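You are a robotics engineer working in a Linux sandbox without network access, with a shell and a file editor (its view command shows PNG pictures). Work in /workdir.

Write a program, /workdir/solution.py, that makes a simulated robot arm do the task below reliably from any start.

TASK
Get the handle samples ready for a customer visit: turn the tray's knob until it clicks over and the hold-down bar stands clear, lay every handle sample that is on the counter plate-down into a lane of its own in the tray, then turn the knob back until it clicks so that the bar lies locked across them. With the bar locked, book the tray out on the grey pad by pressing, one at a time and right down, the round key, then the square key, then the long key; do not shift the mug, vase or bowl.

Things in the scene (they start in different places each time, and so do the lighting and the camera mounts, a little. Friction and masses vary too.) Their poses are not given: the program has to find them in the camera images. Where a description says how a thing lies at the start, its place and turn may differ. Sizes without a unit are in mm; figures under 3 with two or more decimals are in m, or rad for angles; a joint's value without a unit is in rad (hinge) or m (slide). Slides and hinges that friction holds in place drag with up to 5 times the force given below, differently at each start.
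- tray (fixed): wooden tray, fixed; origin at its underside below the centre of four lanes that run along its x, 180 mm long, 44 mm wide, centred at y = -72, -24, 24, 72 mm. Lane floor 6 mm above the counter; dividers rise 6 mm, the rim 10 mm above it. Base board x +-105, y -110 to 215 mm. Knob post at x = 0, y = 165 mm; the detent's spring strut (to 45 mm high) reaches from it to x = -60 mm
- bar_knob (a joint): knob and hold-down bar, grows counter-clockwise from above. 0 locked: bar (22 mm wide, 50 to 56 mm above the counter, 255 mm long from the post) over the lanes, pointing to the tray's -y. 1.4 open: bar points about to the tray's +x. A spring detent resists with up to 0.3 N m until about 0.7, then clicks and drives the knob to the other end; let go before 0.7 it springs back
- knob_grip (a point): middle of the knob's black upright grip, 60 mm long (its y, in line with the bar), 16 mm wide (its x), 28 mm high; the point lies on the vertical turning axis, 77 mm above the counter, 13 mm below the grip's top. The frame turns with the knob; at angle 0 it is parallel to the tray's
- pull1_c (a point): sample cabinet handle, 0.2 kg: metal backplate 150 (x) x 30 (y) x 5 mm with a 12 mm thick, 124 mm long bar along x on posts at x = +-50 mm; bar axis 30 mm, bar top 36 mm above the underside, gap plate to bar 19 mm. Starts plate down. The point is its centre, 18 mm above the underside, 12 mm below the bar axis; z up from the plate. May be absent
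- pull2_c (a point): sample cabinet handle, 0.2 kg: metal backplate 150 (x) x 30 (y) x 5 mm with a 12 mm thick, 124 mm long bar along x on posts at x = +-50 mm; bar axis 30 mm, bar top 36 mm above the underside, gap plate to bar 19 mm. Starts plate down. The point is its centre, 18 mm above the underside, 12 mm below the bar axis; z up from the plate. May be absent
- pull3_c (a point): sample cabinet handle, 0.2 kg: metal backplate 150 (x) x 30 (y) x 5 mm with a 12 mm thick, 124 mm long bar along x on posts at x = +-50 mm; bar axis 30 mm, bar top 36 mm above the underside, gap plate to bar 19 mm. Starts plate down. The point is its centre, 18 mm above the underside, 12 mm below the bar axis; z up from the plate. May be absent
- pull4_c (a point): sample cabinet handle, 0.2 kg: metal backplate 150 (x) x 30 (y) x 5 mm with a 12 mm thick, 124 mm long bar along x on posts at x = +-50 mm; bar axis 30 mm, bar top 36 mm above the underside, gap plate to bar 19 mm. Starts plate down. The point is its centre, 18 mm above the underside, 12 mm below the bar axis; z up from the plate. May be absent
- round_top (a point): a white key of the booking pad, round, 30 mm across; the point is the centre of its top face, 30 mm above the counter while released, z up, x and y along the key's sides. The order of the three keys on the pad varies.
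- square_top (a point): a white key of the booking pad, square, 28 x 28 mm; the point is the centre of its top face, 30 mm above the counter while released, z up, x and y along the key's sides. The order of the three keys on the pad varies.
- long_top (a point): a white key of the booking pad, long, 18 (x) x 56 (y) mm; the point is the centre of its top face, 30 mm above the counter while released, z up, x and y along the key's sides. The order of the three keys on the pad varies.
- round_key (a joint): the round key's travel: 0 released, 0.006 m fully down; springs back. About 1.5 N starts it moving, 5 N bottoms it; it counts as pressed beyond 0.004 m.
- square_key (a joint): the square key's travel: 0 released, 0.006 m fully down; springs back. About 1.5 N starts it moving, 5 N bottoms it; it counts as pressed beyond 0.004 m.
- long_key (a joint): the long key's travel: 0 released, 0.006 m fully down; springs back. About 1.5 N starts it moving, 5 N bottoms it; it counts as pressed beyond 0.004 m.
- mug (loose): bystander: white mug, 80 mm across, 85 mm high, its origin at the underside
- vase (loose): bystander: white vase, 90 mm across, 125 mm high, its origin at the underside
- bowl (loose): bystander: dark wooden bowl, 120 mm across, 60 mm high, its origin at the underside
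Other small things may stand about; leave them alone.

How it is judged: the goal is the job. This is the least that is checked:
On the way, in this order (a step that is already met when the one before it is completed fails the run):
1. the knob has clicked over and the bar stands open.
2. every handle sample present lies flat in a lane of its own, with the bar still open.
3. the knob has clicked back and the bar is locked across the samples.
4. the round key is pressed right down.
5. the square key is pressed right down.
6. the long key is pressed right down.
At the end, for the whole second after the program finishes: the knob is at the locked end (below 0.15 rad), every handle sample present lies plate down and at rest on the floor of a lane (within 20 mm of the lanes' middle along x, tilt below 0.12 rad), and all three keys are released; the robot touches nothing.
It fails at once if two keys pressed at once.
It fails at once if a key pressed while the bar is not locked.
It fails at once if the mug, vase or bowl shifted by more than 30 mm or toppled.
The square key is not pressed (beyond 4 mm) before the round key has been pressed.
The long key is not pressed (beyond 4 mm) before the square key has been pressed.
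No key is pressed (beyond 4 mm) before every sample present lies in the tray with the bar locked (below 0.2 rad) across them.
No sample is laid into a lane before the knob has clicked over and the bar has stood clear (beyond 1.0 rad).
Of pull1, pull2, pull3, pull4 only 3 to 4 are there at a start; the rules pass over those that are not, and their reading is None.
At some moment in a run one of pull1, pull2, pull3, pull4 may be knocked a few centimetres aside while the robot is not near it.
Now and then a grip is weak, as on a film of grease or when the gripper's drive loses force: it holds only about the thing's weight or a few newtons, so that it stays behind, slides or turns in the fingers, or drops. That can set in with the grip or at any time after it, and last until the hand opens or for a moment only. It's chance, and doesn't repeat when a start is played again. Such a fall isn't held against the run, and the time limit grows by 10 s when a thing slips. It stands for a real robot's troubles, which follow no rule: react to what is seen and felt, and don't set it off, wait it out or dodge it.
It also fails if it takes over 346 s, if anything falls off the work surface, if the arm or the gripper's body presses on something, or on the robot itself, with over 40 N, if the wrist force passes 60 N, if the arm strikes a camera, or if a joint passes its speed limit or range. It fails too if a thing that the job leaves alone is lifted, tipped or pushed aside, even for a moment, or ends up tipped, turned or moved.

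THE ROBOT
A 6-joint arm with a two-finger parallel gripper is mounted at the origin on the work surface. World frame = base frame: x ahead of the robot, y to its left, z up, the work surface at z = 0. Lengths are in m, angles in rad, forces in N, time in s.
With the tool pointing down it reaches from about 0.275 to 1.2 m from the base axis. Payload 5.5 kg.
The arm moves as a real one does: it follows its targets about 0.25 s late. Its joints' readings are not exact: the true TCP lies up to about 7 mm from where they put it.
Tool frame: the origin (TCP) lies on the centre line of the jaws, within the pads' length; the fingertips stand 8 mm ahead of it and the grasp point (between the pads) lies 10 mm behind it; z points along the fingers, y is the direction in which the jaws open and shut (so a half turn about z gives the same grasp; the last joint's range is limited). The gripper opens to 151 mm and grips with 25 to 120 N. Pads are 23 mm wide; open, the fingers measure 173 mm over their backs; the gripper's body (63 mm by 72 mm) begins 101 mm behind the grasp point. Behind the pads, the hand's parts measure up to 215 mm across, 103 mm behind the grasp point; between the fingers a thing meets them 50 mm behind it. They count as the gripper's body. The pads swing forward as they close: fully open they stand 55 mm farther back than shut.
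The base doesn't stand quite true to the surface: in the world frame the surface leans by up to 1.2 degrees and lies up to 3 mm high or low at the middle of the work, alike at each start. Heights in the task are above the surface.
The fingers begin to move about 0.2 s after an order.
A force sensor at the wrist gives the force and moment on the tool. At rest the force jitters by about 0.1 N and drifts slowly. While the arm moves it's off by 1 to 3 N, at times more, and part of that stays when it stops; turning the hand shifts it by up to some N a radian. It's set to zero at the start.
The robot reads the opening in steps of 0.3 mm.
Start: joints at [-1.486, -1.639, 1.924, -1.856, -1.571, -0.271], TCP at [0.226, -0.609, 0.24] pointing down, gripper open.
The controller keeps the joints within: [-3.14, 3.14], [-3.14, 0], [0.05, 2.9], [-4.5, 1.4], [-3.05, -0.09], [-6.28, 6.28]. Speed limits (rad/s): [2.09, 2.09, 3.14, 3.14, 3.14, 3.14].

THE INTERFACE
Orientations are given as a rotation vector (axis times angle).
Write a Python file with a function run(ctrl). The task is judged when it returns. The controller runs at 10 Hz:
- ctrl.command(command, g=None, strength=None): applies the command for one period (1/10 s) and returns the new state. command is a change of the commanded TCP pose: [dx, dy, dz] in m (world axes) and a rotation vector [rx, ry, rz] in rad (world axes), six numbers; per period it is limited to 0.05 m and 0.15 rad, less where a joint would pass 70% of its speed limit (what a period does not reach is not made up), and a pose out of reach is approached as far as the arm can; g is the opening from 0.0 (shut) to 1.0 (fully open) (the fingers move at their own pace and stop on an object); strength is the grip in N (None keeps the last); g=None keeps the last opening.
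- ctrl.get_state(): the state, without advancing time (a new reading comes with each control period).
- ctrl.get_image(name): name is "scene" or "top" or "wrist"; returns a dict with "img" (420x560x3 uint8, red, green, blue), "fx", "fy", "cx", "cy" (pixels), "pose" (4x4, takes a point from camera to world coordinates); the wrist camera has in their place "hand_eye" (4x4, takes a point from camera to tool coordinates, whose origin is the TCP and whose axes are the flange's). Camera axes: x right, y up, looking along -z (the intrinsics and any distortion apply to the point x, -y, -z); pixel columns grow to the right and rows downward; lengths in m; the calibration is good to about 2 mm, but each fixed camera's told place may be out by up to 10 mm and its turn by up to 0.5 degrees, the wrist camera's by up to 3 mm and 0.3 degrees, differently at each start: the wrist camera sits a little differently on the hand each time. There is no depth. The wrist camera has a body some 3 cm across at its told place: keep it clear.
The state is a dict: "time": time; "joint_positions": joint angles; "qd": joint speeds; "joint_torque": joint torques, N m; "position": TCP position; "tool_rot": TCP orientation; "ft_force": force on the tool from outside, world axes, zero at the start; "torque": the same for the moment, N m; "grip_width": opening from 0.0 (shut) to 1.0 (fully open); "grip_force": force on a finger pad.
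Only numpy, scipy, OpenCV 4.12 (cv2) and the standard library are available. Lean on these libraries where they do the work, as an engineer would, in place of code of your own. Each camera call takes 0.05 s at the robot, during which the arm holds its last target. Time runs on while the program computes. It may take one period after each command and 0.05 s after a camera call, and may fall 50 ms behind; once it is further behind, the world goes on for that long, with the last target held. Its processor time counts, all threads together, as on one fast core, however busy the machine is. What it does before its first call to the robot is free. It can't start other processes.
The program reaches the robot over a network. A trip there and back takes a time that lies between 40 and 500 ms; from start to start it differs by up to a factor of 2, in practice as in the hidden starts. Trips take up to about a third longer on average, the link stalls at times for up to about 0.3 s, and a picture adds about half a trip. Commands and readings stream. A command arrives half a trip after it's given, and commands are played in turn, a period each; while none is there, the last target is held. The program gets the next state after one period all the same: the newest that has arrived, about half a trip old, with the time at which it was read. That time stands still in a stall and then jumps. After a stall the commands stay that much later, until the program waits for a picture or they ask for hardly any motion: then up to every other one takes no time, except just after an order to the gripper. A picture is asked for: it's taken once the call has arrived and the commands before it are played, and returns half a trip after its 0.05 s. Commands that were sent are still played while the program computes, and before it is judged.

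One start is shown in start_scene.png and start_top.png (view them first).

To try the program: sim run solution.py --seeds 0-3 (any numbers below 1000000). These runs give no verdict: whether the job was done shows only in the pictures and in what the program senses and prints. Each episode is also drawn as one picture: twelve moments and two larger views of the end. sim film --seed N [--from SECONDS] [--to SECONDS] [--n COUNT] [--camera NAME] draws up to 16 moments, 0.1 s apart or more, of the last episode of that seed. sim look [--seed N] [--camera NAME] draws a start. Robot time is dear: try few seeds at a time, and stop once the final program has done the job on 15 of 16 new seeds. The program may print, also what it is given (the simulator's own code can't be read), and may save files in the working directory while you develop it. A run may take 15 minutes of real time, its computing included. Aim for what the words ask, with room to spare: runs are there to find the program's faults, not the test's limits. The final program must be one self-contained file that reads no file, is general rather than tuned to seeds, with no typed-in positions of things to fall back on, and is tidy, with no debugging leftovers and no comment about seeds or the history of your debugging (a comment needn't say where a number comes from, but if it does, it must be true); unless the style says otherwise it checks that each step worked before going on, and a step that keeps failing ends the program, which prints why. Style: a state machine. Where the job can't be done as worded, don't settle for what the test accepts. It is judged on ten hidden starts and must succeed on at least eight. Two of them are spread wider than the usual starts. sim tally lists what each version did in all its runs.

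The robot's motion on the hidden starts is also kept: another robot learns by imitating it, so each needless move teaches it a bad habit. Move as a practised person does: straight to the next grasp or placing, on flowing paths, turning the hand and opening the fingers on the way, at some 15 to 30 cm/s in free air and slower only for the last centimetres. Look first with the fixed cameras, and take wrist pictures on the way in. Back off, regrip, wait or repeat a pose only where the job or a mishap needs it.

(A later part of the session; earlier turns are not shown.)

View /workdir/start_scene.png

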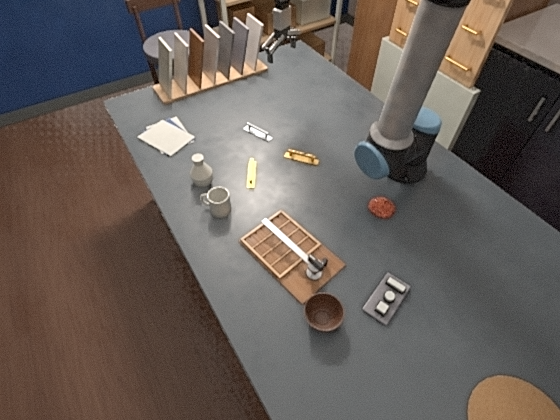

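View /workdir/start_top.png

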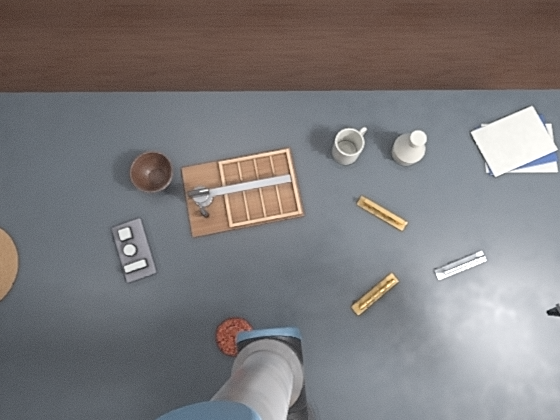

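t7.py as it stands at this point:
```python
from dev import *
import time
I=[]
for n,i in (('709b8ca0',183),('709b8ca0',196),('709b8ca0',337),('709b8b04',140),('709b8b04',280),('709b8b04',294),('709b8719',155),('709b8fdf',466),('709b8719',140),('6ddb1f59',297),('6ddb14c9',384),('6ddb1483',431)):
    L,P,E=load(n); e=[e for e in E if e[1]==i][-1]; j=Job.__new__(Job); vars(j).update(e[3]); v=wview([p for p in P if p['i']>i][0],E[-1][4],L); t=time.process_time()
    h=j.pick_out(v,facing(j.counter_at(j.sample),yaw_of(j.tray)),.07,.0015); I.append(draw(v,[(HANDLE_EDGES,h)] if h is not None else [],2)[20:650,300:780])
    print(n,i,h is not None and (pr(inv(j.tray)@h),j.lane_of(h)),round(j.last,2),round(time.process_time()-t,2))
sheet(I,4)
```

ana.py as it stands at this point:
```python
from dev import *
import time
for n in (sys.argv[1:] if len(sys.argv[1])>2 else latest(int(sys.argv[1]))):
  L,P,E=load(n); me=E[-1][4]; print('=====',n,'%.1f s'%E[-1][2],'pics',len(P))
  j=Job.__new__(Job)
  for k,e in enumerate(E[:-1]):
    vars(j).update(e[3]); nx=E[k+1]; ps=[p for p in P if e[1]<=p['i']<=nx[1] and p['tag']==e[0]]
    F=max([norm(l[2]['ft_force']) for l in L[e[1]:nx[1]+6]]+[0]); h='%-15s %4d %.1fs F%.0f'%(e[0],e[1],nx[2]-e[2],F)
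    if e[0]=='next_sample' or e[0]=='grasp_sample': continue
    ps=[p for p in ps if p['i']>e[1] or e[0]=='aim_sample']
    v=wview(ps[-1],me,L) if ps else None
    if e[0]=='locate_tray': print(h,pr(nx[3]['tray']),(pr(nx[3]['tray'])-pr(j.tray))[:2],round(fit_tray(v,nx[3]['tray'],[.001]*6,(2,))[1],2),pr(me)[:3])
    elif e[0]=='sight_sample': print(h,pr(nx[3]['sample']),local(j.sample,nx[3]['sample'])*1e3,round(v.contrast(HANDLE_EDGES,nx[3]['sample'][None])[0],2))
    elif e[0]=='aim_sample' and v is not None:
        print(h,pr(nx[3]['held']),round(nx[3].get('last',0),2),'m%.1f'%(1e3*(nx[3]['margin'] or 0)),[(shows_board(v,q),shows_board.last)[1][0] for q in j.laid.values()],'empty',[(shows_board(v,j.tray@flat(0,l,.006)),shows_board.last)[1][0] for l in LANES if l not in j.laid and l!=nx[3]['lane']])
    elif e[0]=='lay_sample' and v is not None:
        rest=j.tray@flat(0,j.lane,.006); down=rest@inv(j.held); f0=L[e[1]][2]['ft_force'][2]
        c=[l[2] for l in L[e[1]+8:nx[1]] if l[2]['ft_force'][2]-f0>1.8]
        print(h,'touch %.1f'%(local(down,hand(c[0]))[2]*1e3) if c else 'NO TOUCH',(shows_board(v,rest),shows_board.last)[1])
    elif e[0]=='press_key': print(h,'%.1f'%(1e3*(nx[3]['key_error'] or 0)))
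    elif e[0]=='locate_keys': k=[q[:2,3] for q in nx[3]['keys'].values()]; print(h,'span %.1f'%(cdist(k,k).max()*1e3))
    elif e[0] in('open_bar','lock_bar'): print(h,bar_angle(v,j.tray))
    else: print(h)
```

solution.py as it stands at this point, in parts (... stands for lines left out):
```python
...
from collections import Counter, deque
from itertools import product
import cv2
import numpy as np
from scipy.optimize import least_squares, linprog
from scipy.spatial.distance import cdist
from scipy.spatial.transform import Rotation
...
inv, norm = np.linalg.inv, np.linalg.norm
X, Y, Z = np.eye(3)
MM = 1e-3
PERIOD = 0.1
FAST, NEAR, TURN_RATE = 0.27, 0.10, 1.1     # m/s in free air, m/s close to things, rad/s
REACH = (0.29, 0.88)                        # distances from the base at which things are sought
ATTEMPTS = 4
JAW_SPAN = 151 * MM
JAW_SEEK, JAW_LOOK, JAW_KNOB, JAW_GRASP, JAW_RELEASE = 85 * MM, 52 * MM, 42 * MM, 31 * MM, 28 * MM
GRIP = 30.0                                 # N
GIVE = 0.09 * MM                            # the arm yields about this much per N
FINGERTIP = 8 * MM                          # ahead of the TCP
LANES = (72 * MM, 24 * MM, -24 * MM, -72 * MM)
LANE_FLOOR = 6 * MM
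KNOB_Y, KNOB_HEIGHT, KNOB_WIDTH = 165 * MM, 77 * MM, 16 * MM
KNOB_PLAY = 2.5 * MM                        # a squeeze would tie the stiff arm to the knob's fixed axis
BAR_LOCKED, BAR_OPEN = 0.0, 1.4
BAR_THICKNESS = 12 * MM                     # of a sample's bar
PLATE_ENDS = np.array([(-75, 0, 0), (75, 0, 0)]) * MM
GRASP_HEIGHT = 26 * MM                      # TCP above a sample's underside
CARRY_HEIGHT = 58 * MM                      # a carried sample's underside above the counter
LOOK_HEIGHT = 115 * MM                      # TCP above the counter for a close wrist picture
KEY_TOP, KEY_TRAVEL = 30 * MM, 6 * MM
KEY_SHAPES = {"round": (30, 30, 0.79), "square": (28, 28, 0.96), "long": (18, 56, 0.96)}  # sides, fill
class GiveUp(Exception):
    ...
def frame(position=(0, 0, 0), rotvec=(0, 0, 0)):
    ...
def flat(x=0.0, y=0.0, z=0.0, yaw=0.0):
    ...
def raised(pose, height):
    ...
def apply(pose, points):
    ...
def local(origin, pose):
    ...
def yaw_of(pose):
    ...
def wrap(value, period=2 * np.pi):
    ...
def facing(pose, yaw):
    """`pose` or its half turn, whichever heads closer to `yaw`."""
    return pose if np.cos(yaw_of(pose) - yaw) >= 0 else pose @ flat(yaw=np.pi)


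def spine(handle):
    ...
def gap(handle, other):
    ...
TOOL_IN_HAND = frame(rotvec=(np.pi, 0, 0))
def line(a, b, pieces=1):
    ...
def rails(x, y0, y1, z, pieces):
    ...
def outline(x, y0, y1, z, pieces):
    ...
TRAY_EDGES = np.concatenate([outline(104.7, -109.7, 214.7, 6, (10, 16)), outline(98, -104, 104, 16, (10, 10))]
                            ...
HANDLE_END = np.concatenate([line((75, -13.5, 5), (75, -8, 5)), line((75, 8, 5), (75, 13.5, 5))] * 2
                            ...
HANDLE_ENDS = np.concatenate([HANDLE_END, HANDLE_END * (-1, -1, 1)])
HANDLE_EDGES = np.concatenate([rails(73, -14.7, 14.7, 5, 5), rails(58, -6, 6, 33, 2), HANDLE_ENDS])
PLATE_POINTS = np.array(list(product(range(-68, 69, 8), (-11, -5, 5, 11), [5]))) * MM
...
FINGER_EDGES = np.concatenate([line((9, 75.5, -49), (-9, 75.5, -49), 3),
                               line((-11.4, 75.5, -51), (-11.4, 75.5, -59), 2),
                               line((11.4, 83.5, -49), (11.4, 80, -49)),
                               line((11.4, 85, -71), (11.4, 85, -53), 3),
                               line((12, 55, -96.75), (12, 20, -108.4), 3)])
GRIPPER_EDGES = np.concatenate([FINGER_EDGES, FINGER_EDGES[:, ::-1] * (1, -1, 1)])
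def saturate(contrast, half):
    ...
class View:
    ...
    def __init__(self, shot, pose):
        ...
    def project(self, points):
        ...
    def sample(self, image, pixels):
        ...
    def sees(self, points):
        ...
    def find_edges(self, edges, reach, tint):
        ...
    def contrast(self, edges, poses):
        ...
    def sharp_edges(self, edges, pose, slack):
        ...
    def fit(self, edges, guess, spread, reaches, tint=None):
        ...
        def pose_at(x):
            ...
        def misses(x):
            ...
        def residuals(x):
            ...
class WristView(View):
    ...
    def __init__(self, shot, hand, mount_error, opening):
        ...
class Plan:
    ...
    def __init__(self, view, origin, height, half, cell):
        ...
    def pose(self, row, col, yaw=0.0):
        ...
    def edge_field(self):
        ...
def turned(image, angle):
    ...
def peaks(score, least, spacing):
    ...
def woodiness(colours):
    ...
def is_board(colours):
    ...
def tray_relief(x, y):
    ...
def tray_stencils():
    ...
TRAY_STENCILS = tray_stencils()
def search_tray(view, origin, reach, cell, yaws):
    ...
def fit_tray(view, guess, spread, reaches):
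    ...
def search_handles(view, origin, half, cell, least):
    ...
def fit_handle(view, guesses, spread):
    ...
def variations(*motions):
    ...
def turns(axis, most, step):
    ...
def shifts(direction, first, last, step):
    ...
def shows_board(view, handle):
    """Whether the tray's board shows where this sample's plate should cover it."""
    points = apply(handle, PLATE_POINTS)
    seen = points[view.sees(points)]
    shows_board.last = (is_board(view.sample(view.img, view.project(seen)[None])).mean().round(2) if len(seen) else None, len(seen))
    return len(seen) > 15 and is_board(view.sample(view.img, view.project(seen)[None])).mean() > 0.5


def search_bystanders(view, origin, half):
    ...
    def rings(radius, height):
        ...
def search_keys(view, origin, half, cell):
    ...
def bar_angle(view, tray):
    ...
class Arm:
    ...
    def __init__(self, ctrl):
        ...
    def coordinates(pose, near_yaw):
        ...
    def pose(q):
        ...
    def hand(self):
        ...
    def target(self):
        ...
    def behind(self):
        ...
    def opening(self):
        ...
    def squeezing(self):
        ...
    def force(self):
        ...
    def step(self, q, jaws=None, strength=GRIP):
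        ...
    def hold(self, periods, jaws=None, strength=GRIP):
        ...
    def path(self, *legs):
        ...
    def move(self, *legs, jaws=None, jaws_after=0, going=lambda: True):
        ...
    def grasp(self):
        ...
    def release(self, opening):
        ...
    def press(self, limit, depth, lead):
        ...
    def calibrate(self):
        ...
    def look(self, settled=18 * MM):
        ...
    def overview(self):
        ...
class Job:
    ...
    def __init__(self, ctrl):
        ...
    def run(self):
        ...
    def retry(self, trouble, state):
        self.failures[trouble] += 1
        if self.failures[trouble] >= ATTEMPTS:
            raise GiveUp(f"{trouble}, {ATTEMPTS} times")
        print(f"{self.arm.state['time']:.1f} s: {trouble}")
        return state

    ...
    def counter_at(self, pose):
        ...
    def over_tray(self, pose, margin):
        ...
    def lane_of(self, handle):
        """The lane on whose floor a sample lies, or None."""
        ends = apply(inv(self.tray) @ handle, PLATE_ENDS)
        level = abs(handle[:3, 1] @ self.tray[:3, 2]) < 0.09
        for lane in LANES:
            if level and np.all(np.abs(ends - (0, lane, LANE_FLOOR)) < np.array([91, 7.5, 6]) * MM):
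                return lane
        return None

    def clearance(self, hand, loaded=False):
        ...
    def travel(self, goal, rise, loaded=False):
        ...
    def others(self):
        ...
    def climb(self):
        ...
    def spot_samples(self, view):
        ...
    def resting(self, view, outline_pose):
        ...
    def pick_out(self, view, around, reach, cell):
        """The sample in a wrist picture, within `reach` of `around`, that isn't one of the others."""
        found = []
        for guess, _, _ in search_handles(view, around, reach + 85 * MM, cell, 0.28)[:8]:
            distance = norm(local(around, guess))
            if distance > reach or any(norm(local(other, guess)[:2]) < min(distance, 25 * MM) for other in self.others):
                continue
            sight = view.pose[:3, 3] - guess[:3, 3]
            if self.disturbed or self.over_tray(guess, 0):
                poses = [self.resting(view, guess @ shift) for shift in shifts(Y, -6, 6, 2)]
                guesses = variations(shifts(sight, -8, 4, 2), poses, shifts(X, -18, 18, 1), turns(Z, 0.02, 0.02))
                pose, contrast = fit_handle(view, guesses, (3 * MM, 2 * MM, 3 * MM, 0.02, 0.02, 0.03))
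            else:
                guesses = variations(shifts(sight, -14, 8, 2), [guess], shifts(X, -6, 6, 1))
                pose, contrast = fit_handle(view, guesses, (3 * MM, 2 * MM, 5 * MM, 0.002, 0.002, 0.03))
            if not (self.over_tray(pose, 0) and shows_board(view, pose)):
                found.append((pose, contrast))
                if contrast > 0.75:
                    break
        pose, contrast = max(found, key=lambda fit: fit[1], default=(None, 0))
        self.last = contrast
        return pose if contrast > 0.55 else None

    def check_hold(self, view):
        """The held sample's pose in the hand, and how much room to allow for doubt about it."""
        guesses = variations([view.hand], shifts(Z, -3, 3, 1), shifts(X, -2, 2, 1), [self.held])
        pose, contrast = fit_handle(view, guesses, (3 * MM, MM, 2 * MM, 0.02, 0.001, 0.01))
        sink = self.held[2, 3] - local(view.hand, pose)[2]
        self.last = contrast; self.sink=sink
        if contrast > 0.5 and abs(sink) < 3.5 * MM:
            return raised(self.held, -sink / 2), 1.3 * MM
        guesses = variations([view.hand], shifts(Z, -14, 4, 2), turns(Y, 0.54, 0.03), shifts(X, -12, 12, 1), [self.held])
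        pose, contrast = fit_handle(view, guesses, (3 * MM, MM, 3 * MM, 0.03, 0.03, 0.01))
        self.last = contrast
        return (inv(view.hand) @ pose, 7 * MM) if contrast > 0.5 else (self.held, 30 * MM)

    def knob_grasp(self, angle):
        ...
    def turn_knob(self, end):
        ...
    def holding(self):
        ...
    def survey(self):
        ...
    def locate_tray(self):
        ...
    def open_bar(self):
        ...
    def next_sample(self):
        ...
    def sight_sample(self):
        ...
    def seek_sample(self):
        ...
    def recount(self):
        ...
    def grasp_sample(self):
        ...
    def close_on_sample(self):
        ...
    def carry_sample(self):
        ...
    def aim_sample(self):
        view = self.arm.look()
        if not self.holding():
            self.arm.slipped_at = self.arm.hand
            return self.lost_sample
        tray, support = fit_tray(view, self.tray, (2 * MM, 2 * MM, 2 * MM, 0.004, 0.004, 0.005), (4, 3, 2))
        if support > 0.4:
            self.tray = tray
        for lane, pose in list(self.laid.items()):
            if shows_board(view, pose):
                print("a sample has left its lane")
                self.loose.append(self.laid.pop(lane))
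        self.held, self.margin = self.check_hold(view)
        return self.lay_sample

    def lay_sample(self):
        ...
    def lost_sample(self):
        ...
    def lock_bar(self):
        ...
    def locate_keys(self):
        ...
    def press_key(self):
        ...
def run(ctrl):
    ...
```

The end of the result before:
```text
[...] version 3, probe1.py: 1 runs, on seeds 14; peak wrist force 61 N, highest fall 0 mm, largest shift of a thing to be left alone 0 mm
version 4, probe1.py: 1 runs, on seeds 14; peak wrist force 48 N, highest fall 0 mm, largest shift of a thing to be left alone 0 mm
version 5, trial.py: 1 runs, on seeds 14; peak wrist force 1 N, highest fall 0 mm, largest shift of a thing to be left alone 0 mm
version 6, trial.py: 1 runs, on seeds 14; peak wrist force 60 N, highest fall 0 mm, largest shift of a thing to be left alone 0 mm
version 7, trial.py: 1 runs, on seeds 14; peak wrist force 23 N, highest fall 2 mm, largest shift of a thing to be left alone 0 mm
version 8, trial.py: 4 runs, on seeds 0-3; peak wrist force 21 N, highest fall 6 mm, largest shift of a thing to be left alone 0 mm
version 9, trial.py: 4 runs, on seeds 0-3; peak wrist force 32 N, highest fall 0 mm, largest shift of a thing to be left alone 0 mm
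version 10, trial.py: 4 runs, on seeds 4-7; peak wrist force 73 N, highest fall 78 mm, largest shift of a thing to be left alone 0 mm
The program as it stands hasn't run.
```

```bash
cd /workdir && cp solution.py sol_before_tidy.py && python - <<'E'
import re
s=open('solution.py').read()
def rep(a,b):
    global s
    assert s.count(a)==1,(a,s.count(a)); s=s.replace(a,b)
rep("    shows_board.last = (is_board(view.sample(view.img, view.project(seen)[None])).mean().round(2) if len(seen) else None, len(seen))\n","")
rep("        self.last = contrast\n        return pose if","        return pose if")
rep("        self.last = contrast; self.sink=sink\n","")
rep("        self.last = contrast\n        return (inv","        return (inv")
rep("np.array([91, 7.5, 6])","np.array([91, 9, 6])")
rep("shifts(sight, -8, 4, 2), poses","shifts(sight, -4, 4, 2), poses")
rep("(3 * MM, 2 * MM, 3 * MM, 0.02, 0.02, 0.03)","(3 * MM, 2 * MM, 2 * MM, 0.01, 0.008, 0.03)")
rep('''        self.failures[trouble] += 1
        if self.failures[trouble] >= ATTEMPTS:
''','''        """Go on with `state`, unless this trouble keeps coming up at the same stage of the job."""
        self.failures[trouble, len(self.laid)] += 1
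        if self.failures[trouble, len(self.laid)] >= ATTEMPTS:
''')
rep('''        print(f"{self.arm.state['time']:.1f} s: {trouble}")
        return state
''','''        self.report(trouble)
        return state

    def report(self, event):
        print(f"{self.arm.state['time']:.1f} s: {event}")
''')
rep('print("a sample has left its lane")','self.report("a sample has left its lane")')
open('solution.py','w').write(s)
E
cat dev.py t3.py t6.py
sed -i 's/,round(j.last,2),/,h is not None and round(v.contrast(HANDLE_EDGES,h[None])[0],2),/' t7.py; OMP_NUM_THREADS=1 python t7.py
```

```text
import pickle,cv2,numpy as np,glob,os,sys
from solution import *
np.set_printoptions(legacy="1.25",precision=2,suppress=True,linewidth=220)
def load(n):
    f=open(f'runs/{n}.pkl','rb'); d={'s':[],'p':[],'e':[]}
    while 1:
        try: k,x=pickle.load(f); d[k].append(x)
        except Exception: break
    return d['s'],d['p'],d['e']
def latest(k=1): return [os.path.basename(f)[:-4] for f in sorted(glob.glob('runs/*.pkl'),key=os.path.getmtime)[-k:]]
def hand(s): return frame(s['position'],s['tool_rot'])@TOOL_IN_HAND
def wview(p,me=np.eye(4),L=None):
    if 'pose' in p: return View(p,p['pose'])
    s=p['state']; H=hand(s)
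    if L: q=L[p['i']-1][0]; H=Arm.pose(q+2.5*(Arm.coordinates(H,q[3])-q))
    return WristView(p,H,me,s['grip_width']*JAW_SPAN)
def draw(v,items,z=1):
    im=v.img[...,::-1].copy(); im[...,0]+=50*(v.clear<.5)
    im=cv2.resize(im.clip(0,255).astype('uint8'),None,fx=z,fy=z,interpolation=cv2.INTER_CUBIC)
    for e,T in items:
        for a,b in (v.project(apply(T,e))+.5)*z-.5: cv2.line(im,tuple((a*16).astype(int)),tuple(((a+.6*(b-a))*16).astype(int)),(0,0,255),1,cv2.LINE_AA,4)
    return im
def pr(T): return np.r_[T[:3,3]*1e3,np.degrees([T[0,2],T[1,2],yaw_of(T)])].round(2)
def sheet(I,w=3,f='data/m.png'):
    I=list(I); I+=[I[0]*0]*(-len(I)%w); cv2.imwrite(f,np.vstack([np.hstack(I[i:i+w]) for i in range(0,len(I),w)]))
def dump(L,a,b):
    for i in range(a,min(b,len(L))):
        q,g,s=L[i]; print(i,'%.2f'%s['time'],q[:3]*1e3,round(q[3],2),(s['position']-q[:3])*1e3,s['ft_force'].round(1),'tz %.2f'%s['torque'][2],'w %.1f f %.1f'%(s['grip_width']*151,s['grip_force']),g if g is not None else '')
from dev import *
import time,glob
from multiprocessing import Pool
D=[pickle.load(open(f,'rb')) for f in sorted(glob.glob('data/start*.pkl'))]
Tm=np.eye(4); Tm[:3,3]=np.mean([d['top']['pose'][:3,3] for d in D],0); Tm[:3,:3]=Rotation.from_matrix([d['top']['pose'][:3,:3] for d in D]).mean().as_matrix()
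O=frame((.55,-.1,0))
def one(f):
    c=dict(D[0]['top']); c['img']=cv2.imread(f)[...,::-1]; v=View(c,Tm)
    T,s=search_tray(v,frame((.55,0,0)),.55,.006,np.arange(0,6.28,.1))
    H=[h for h in search_handles(v,O,.65,.0025,.25) if not(abs(apply(np.linalg.inv(T),h[0][:3,3])-(0,.05,0))<(.11,.17,1)).all() and h[0][0,3]>.27]
    p,m=ring_score(v,O,.04,.085); M=[(p.pose(c,w)[:3,3],m[w,c]) for w,c in peaks(m,.5,21)]; M=[x for x in M if x[0][0]>.3]
    p,a=ring_score(v,O,.022,.125); b=ring_score(v,O,.045,.045)[1]; a=(a+cv2.dilate(b,np.ones((3,3))))/2; V=[(p.pose(c,w)[:3,3],a[w,c]) for w,c in peaks(a,.3,21)]
    def near(q): 
        l=[abs(apply(np.linalg.inv(h[0]),q)[:2])*1e3 for h in H if h[1]>.5]; return min(l,key=lambda x:np.hypot(*x)).round()
    return f,round(s,2),pr(T)[[0,1,5]].round(),np.round([h[1] for h in H[2:6]],2),'mug',np.round([x[1] for x in M[:2]],2),near(M[0][0]),'vase',np.round([x[1] for x in V[:2]],2),near(V[0][0])
if __name__=='__main__':
  for r in Pool(4).map(one,sorted(glob.glob('looks/*.png'))): print(*r)
from dev import *
import time
class C:
    def __init__(s,d): s.d=d
    def get_state(s): return s.d['state']
    def get_image(s,n): return s.d[n]
for f in sorted(glob.glob('data/start*.pkl')):
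    j=Job(C(pickle.load(open(f,'rb')))); t=time.process_time(); r=j.survey()
    print(r.__name__,round(time.process_time()-t,2),pr(j.tray)[[0,1,5]],j.count,len(j.bystanders) if j.keys else None,j.keys and [pr(k)[:2].round() for k in j.keys.values()])
709b8ca0 183 (array([ 45.46, -31.2 ,  13.09,  -2.05,   0.01,  11.72]), None) 0.75 0.26
709b8ca0 196 (array([ 45.68, -32.28,  12.36,  -1.96,  -0.08,  11.9 ]), None) 0.82 0.14
709b8ca0 337 (array([-2.12, 10.26,  8.18, -0.01, 14.  , -0.18]), None) 0.64 0.32
709b8b04 140 (array([-109.31,    5.77,   11.87,  -11.87,    0.8 ,  138.63]), None) 0.68 0.35
709b8b04 280 (array([ -51.94, -102.14,   14.13,   -0.48,   -0.2 ,   28.27]), None) 0.69 0.16
709b8b04 294 (array([ -51.86, -102.2 ,   14.3 ,   -0.32,   -0.31,   28.29]), None) 0.84 0.25
709b8719 155 (array([-10.94, -81.42,  12.05,   0.62,   4.74,  38.07]), None) 0.84 0.15
709b8fdf 466 (array([ -17.72, -153.66,   -2.34,    0.17,    0.13,   15.34]), None) 0.82 0.15
709b8719 140 (array([-10.82, -80.93,  15.71,  -0.17,   4.43,  38.16]), None) 0.67 0.16
6ddb1f59 297 (array([ 0.53, 24.14,  3.69,  0.45, -0.21, -0.05]), 0.024) 0.73 0.18
6ddb14c9 384 (array([ -2.43, -15.75,   4.33,  -0.21,   0.16,  -0.1 ]), -0.024) 0.73 0.16
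6ddb1483 431 (array([13.63, 24.22,  4.95, -0.18, -0.15, -0.61]), 0.024) 0.87 0.15
```

```bash
cd /workdir && cat > t8.py <<'E'
from dev import *
import time,glob
from multiprocessing import Pool
D=[pickle.load(open(f,'rb')) for f in sorted(glob.glob('data/start*.pkl'))]
Tm=np.eye(4); Tm[:3,3]=np.mean([d['top']['pose'][:3,3] for d in D],0); Tm[:3,:3]=Rotation.from_matrix([d['top']['pose'][:3,:3] for d in D]).mean().as_matrix()
class C:
    def __init__(s,d): s.d=d
    def get_state(s): return s.d['state']
    def get_image(s,n): return s.d[n]
def one(f):
    d=dict(D[0]); c=dict(d['top']); c['img']=cv2.imread(f)[...,::-1]; c['pose']=Tm; d['top']=c
    j=Job(C(d)); r=j.survey(); v=View(c,Tm)
    t=time.process_time(); 
    if j.keys: j.spot_samples(v)
    t=time.process_time()-t
    im=draw(v,[(TRAY_EDGES,j.tray)]+[(HANDLE_EDGES,h) for h in j.loose],1)
    for k,p in (j.keys or {}).items(): cv2.putText(im,k[0],tuple(v.project(p[:3,3]+(0,0,.03)).astype(int)+(-4,4)),0,.45,(0,0,255),1)
    for b in (j.bystanders if j.keys else []): cv2.circle(im,tuple(v.project(np.array([b[0],b[1],.06])).astype(int)),16,(0,255,0),1)
    cv2.putText(im,f[6:-4]+' n%d'%j.count,(10,20),0,.6,(0,255,255),2)
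    return f,r.__name__,j.count,len(j.bystanders) if j.keys else None,round(t,2),im
if __name__=='__main__':
  R=Pool(4).map(one,sorted(glob.glob('looks/*.png')))
  print(Counter(r[1:4] for r in R),np.mean([r[4] for r in R]))
  print([r[:4] for r in R if r[1]!='locate_tray' or r[2]<3 or r[3]!=2])
  pickle.dump(R,open('data/t8.pkl','wb'))
E
OMP_NUM_THREADS=1 python t8.py
cat > dbg.py <<'E'
E
sed -i 's/\[(shows_board(v,q),shows_board.last)\[1\]\[0\] for q in j.laid.values()\]/[sb(v,q) for q in j.laid.values()]/; s/\[(shows_board(v,j.tray@flat(0,l,.006)),shows_board.last)\[1\]\[0\] for/[sb(v,j.tray@flat(0,l,.006)) for/; s/(shows_board(v,rest),shows_board.last)\[1\]/sb(v,rest)/; s/round(nx\[3\].get(.last.,0),2)/round(v.contrast(HANDLE_EDGES,(v.hand@nx[3]["held"])[None])[0],2)/' ana.py; rm dbg.py
cat >> dev.py <<'E'
def sb(view,handle):
    p=apply(handle,PLATE_POINTS); s=p[view.sees(p)]
    return (is_board(view.sample(view.img,view.project(s)[None])).mean().round(2),len(s)) if len(s) else None
E
grep -n "last" ana.py
```

```text
0.7 s: the tray isn't in the top picture
0.7 s: the tray isn't in the top picture
0.7 s: the tray isn't in the top picture
0.7 s: the tray isn't in the top picture
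0.7 s: the tray isn't in the top picture
0.7 s: the booking pad isn't in the top picture
0.7 s: the booking pad isn't in the top picture
0.7 s: the tray isn't in the top picture
0.7 s: the tray isn't in the top picture
0.7 s: the tray isn't in the top picture
0.7 s: the tray isn't in the top picture
Counter({('locate_tray', 3, 3): 37, ('locate_tray', 4, 3): 31, ('locate_tray', 4, 2): 25, ('locate_tray', 3, 2): 16, ('survey', 0, None): 11}) 0.4198333333333333
[('looks/100.png', 'locate_tray', 4, 3), ('looks/101.png', 'survey', 0, None), ('looks/103.png', 'locate_tray', 3, 3), ('looks/104.png', 'locate_tray', 3, 3), ('looks/105.png', 'locate_tray', 3, 3), ('looks/106.png', 'locate_tray', 3, 3), ('looks/108.png', 'locate_tray', 4, 3), ('looks/112.png', 'locate_tray', 3, 3), ('looks/114.png', 'locate_tray', 3, 3), ('looks/115.png', 'survey', 0, None), ('looks/116.png', 'survey', 0, None), ('looks/117.png', 'locate_tray', 3, 3), ('looks/118.png', 'locate_tray', 4, 3), ('looks/121.png', 'locate_tray', 4, 3), ('looks/122.png', 'locate_tray', 4, 3), ('looks/123.png', 'locate_tray', 3, 3), ('looks/125.png', 'locate_tray', 4, 3), ('looks/127.png', 'locate_tray', 4, 3), ('looks/130.png', 'locate_tray', 3, 3), ('looks/132.png', 'locate_tray', 4, 3), ('looks/133.png', 'locate_tray', 3, 3), ('looks/135.png', 'locate_tray', 4, 3), ('looks/137.png', 'locate_tray', 4, 3), ('looks/139.png', 'locate_tray', 3, 3), ('looks/140.png', 'survey', 0, None), ('looks/141.png', 'locate_tray', 3, 3), ('looks/142.png', 'survey', 0, None), ('looks/143.png', 'survey', 0, None), ('looks/145.png', 'locate_tray', 3, 3), ('looks/146.png', 'locate_tray', 4, 3), ('looks/147.png', 'locate_tray', 4, 3), ('looks/149.png', 'locate_tray', 3, 3), ('looks/152.png', 'locate_tray', 4, 3), ('looks/155.png', 'locate_tray', 4, 3), ('looks/157.png', 'locate_tray', 4, 3), ('looks/158.png', 'locate_tray', 4, 3), ('looks/159.png', 'locate_tray', 3, 3), ('looks/160.png', 'locate_tray', 3, 3), ('looks/161.png', 'locate_tray',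 4, 3), ('looks/162.png', 'survey', 0, None), ('looks/163.png', 'locate_tray', 4, 3), ('looks/164.png', 'locate_tray', 3, 3), ('looks/166.png', 'locate_tray', 4, 3), ('looks/169.png', 'locate_tray', 4, 3), ('looks/171.png', 'locate_tray', 3, 3), ('looks/174.png', 'locate_tray', 4, 3), ('looks/175.png', 'locate_tray', 4, 3), ('looks/176.png', 'locate_tray', 4, 3), ('looks/177.png', 'locate_tray', 3, 3), ('looks/179.png', 'locate_tray', 4, 3), ('looks/180.png', 'survey', 0, None), ('looks/181.png', 'locate_tray', 3, 3), ('looks/182.png', 'locate_tray', 3, 3), ('looks/183.png', 'locate_tray', 4, 3), ('looks/184.png', 'locate_tray', 3, 3), ('looks/186.png', 'locate_tray', 3, 3), ('looks/187.png', 'locate_tray', 4, 3), ('looks/188.png', 'survey', 0, None), ('looks/189.png', 'survey', 0, None), ('looks/192.png', 'locate_tray', 3, 3), ('looks/194.png', 'locate_tray', 3, 3), ('looks/195.png', 'locate_tray', 4, 3), ('looks/196.png', 'locate_tray', 3, 3), ('looks/197.png', 'locate_tray', 3, 3), ('looks/198.png', 'locate_tray', 3, 3), ('looks/199.png', 'locate_tray', 3, 3), ('looks/201.png', 'locate_tray', 3, 3), ('looks/202.png', 'locate_tray', 3, 3), ('looks/204.png', 'locate_tray', 4, 3), ('looks/205.png', 'locate_tray', 3, 3), ('looks/208.png', 'survey', 0, None), ('looks/209.png', 'locate_tray', 3, 3), ('looks/210.png', 'locate_tray', 3, 3), ('looks/212.png', 'locate_tray', 3, 3), ('looks/213.png', 'locate_tray', 3, 3), ('looks/215.png', 'locate_tray', 4, 3), ('looks/217.png', 'locate_tray', 4, 3), ('looks/218.png', 'locate_tray', 3, 3), ('looks/219.png', 'locate_tray', 4, 3)]
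```

```bash
cd /workdir && cat > t9.py <<'E'
from dev import *
R=pickle.load(open('data/t8.pkl','rb'))
sheet([r[5] for r in R if r[1]=='survey'],3)
D=[pickle.load(open(f,'rb')) for f in sorted(glob.glob('data/start*.pkl'))]
P=np.array([d['top']['pose'][:3,3] for d in D]); print(P.mean(0),P.std(0)*1e3,D[0]['top']['fx'],[d['top']['fx'] for d in D][:5])
print(np.degrees((Rotation.from_matrix([d['top']['pose'][:3,:3] for d in D])*Rotation.from_matrix([d['top']['pose'][:3,:3] for d in D]).mean().inv()).as_rotvec().std(0)))
E
python t9.py
```

View /workdir/data/m.png

```text
[ 0.33 -0.03  1.21] [13.55 11.24  9.61] 417.36090410614037 [417.36090410614037, 417.36090410614037, 417.36090410614037, 417.36090410614037, 417.36090410614037]
[0.61 0.93 3.87]
```

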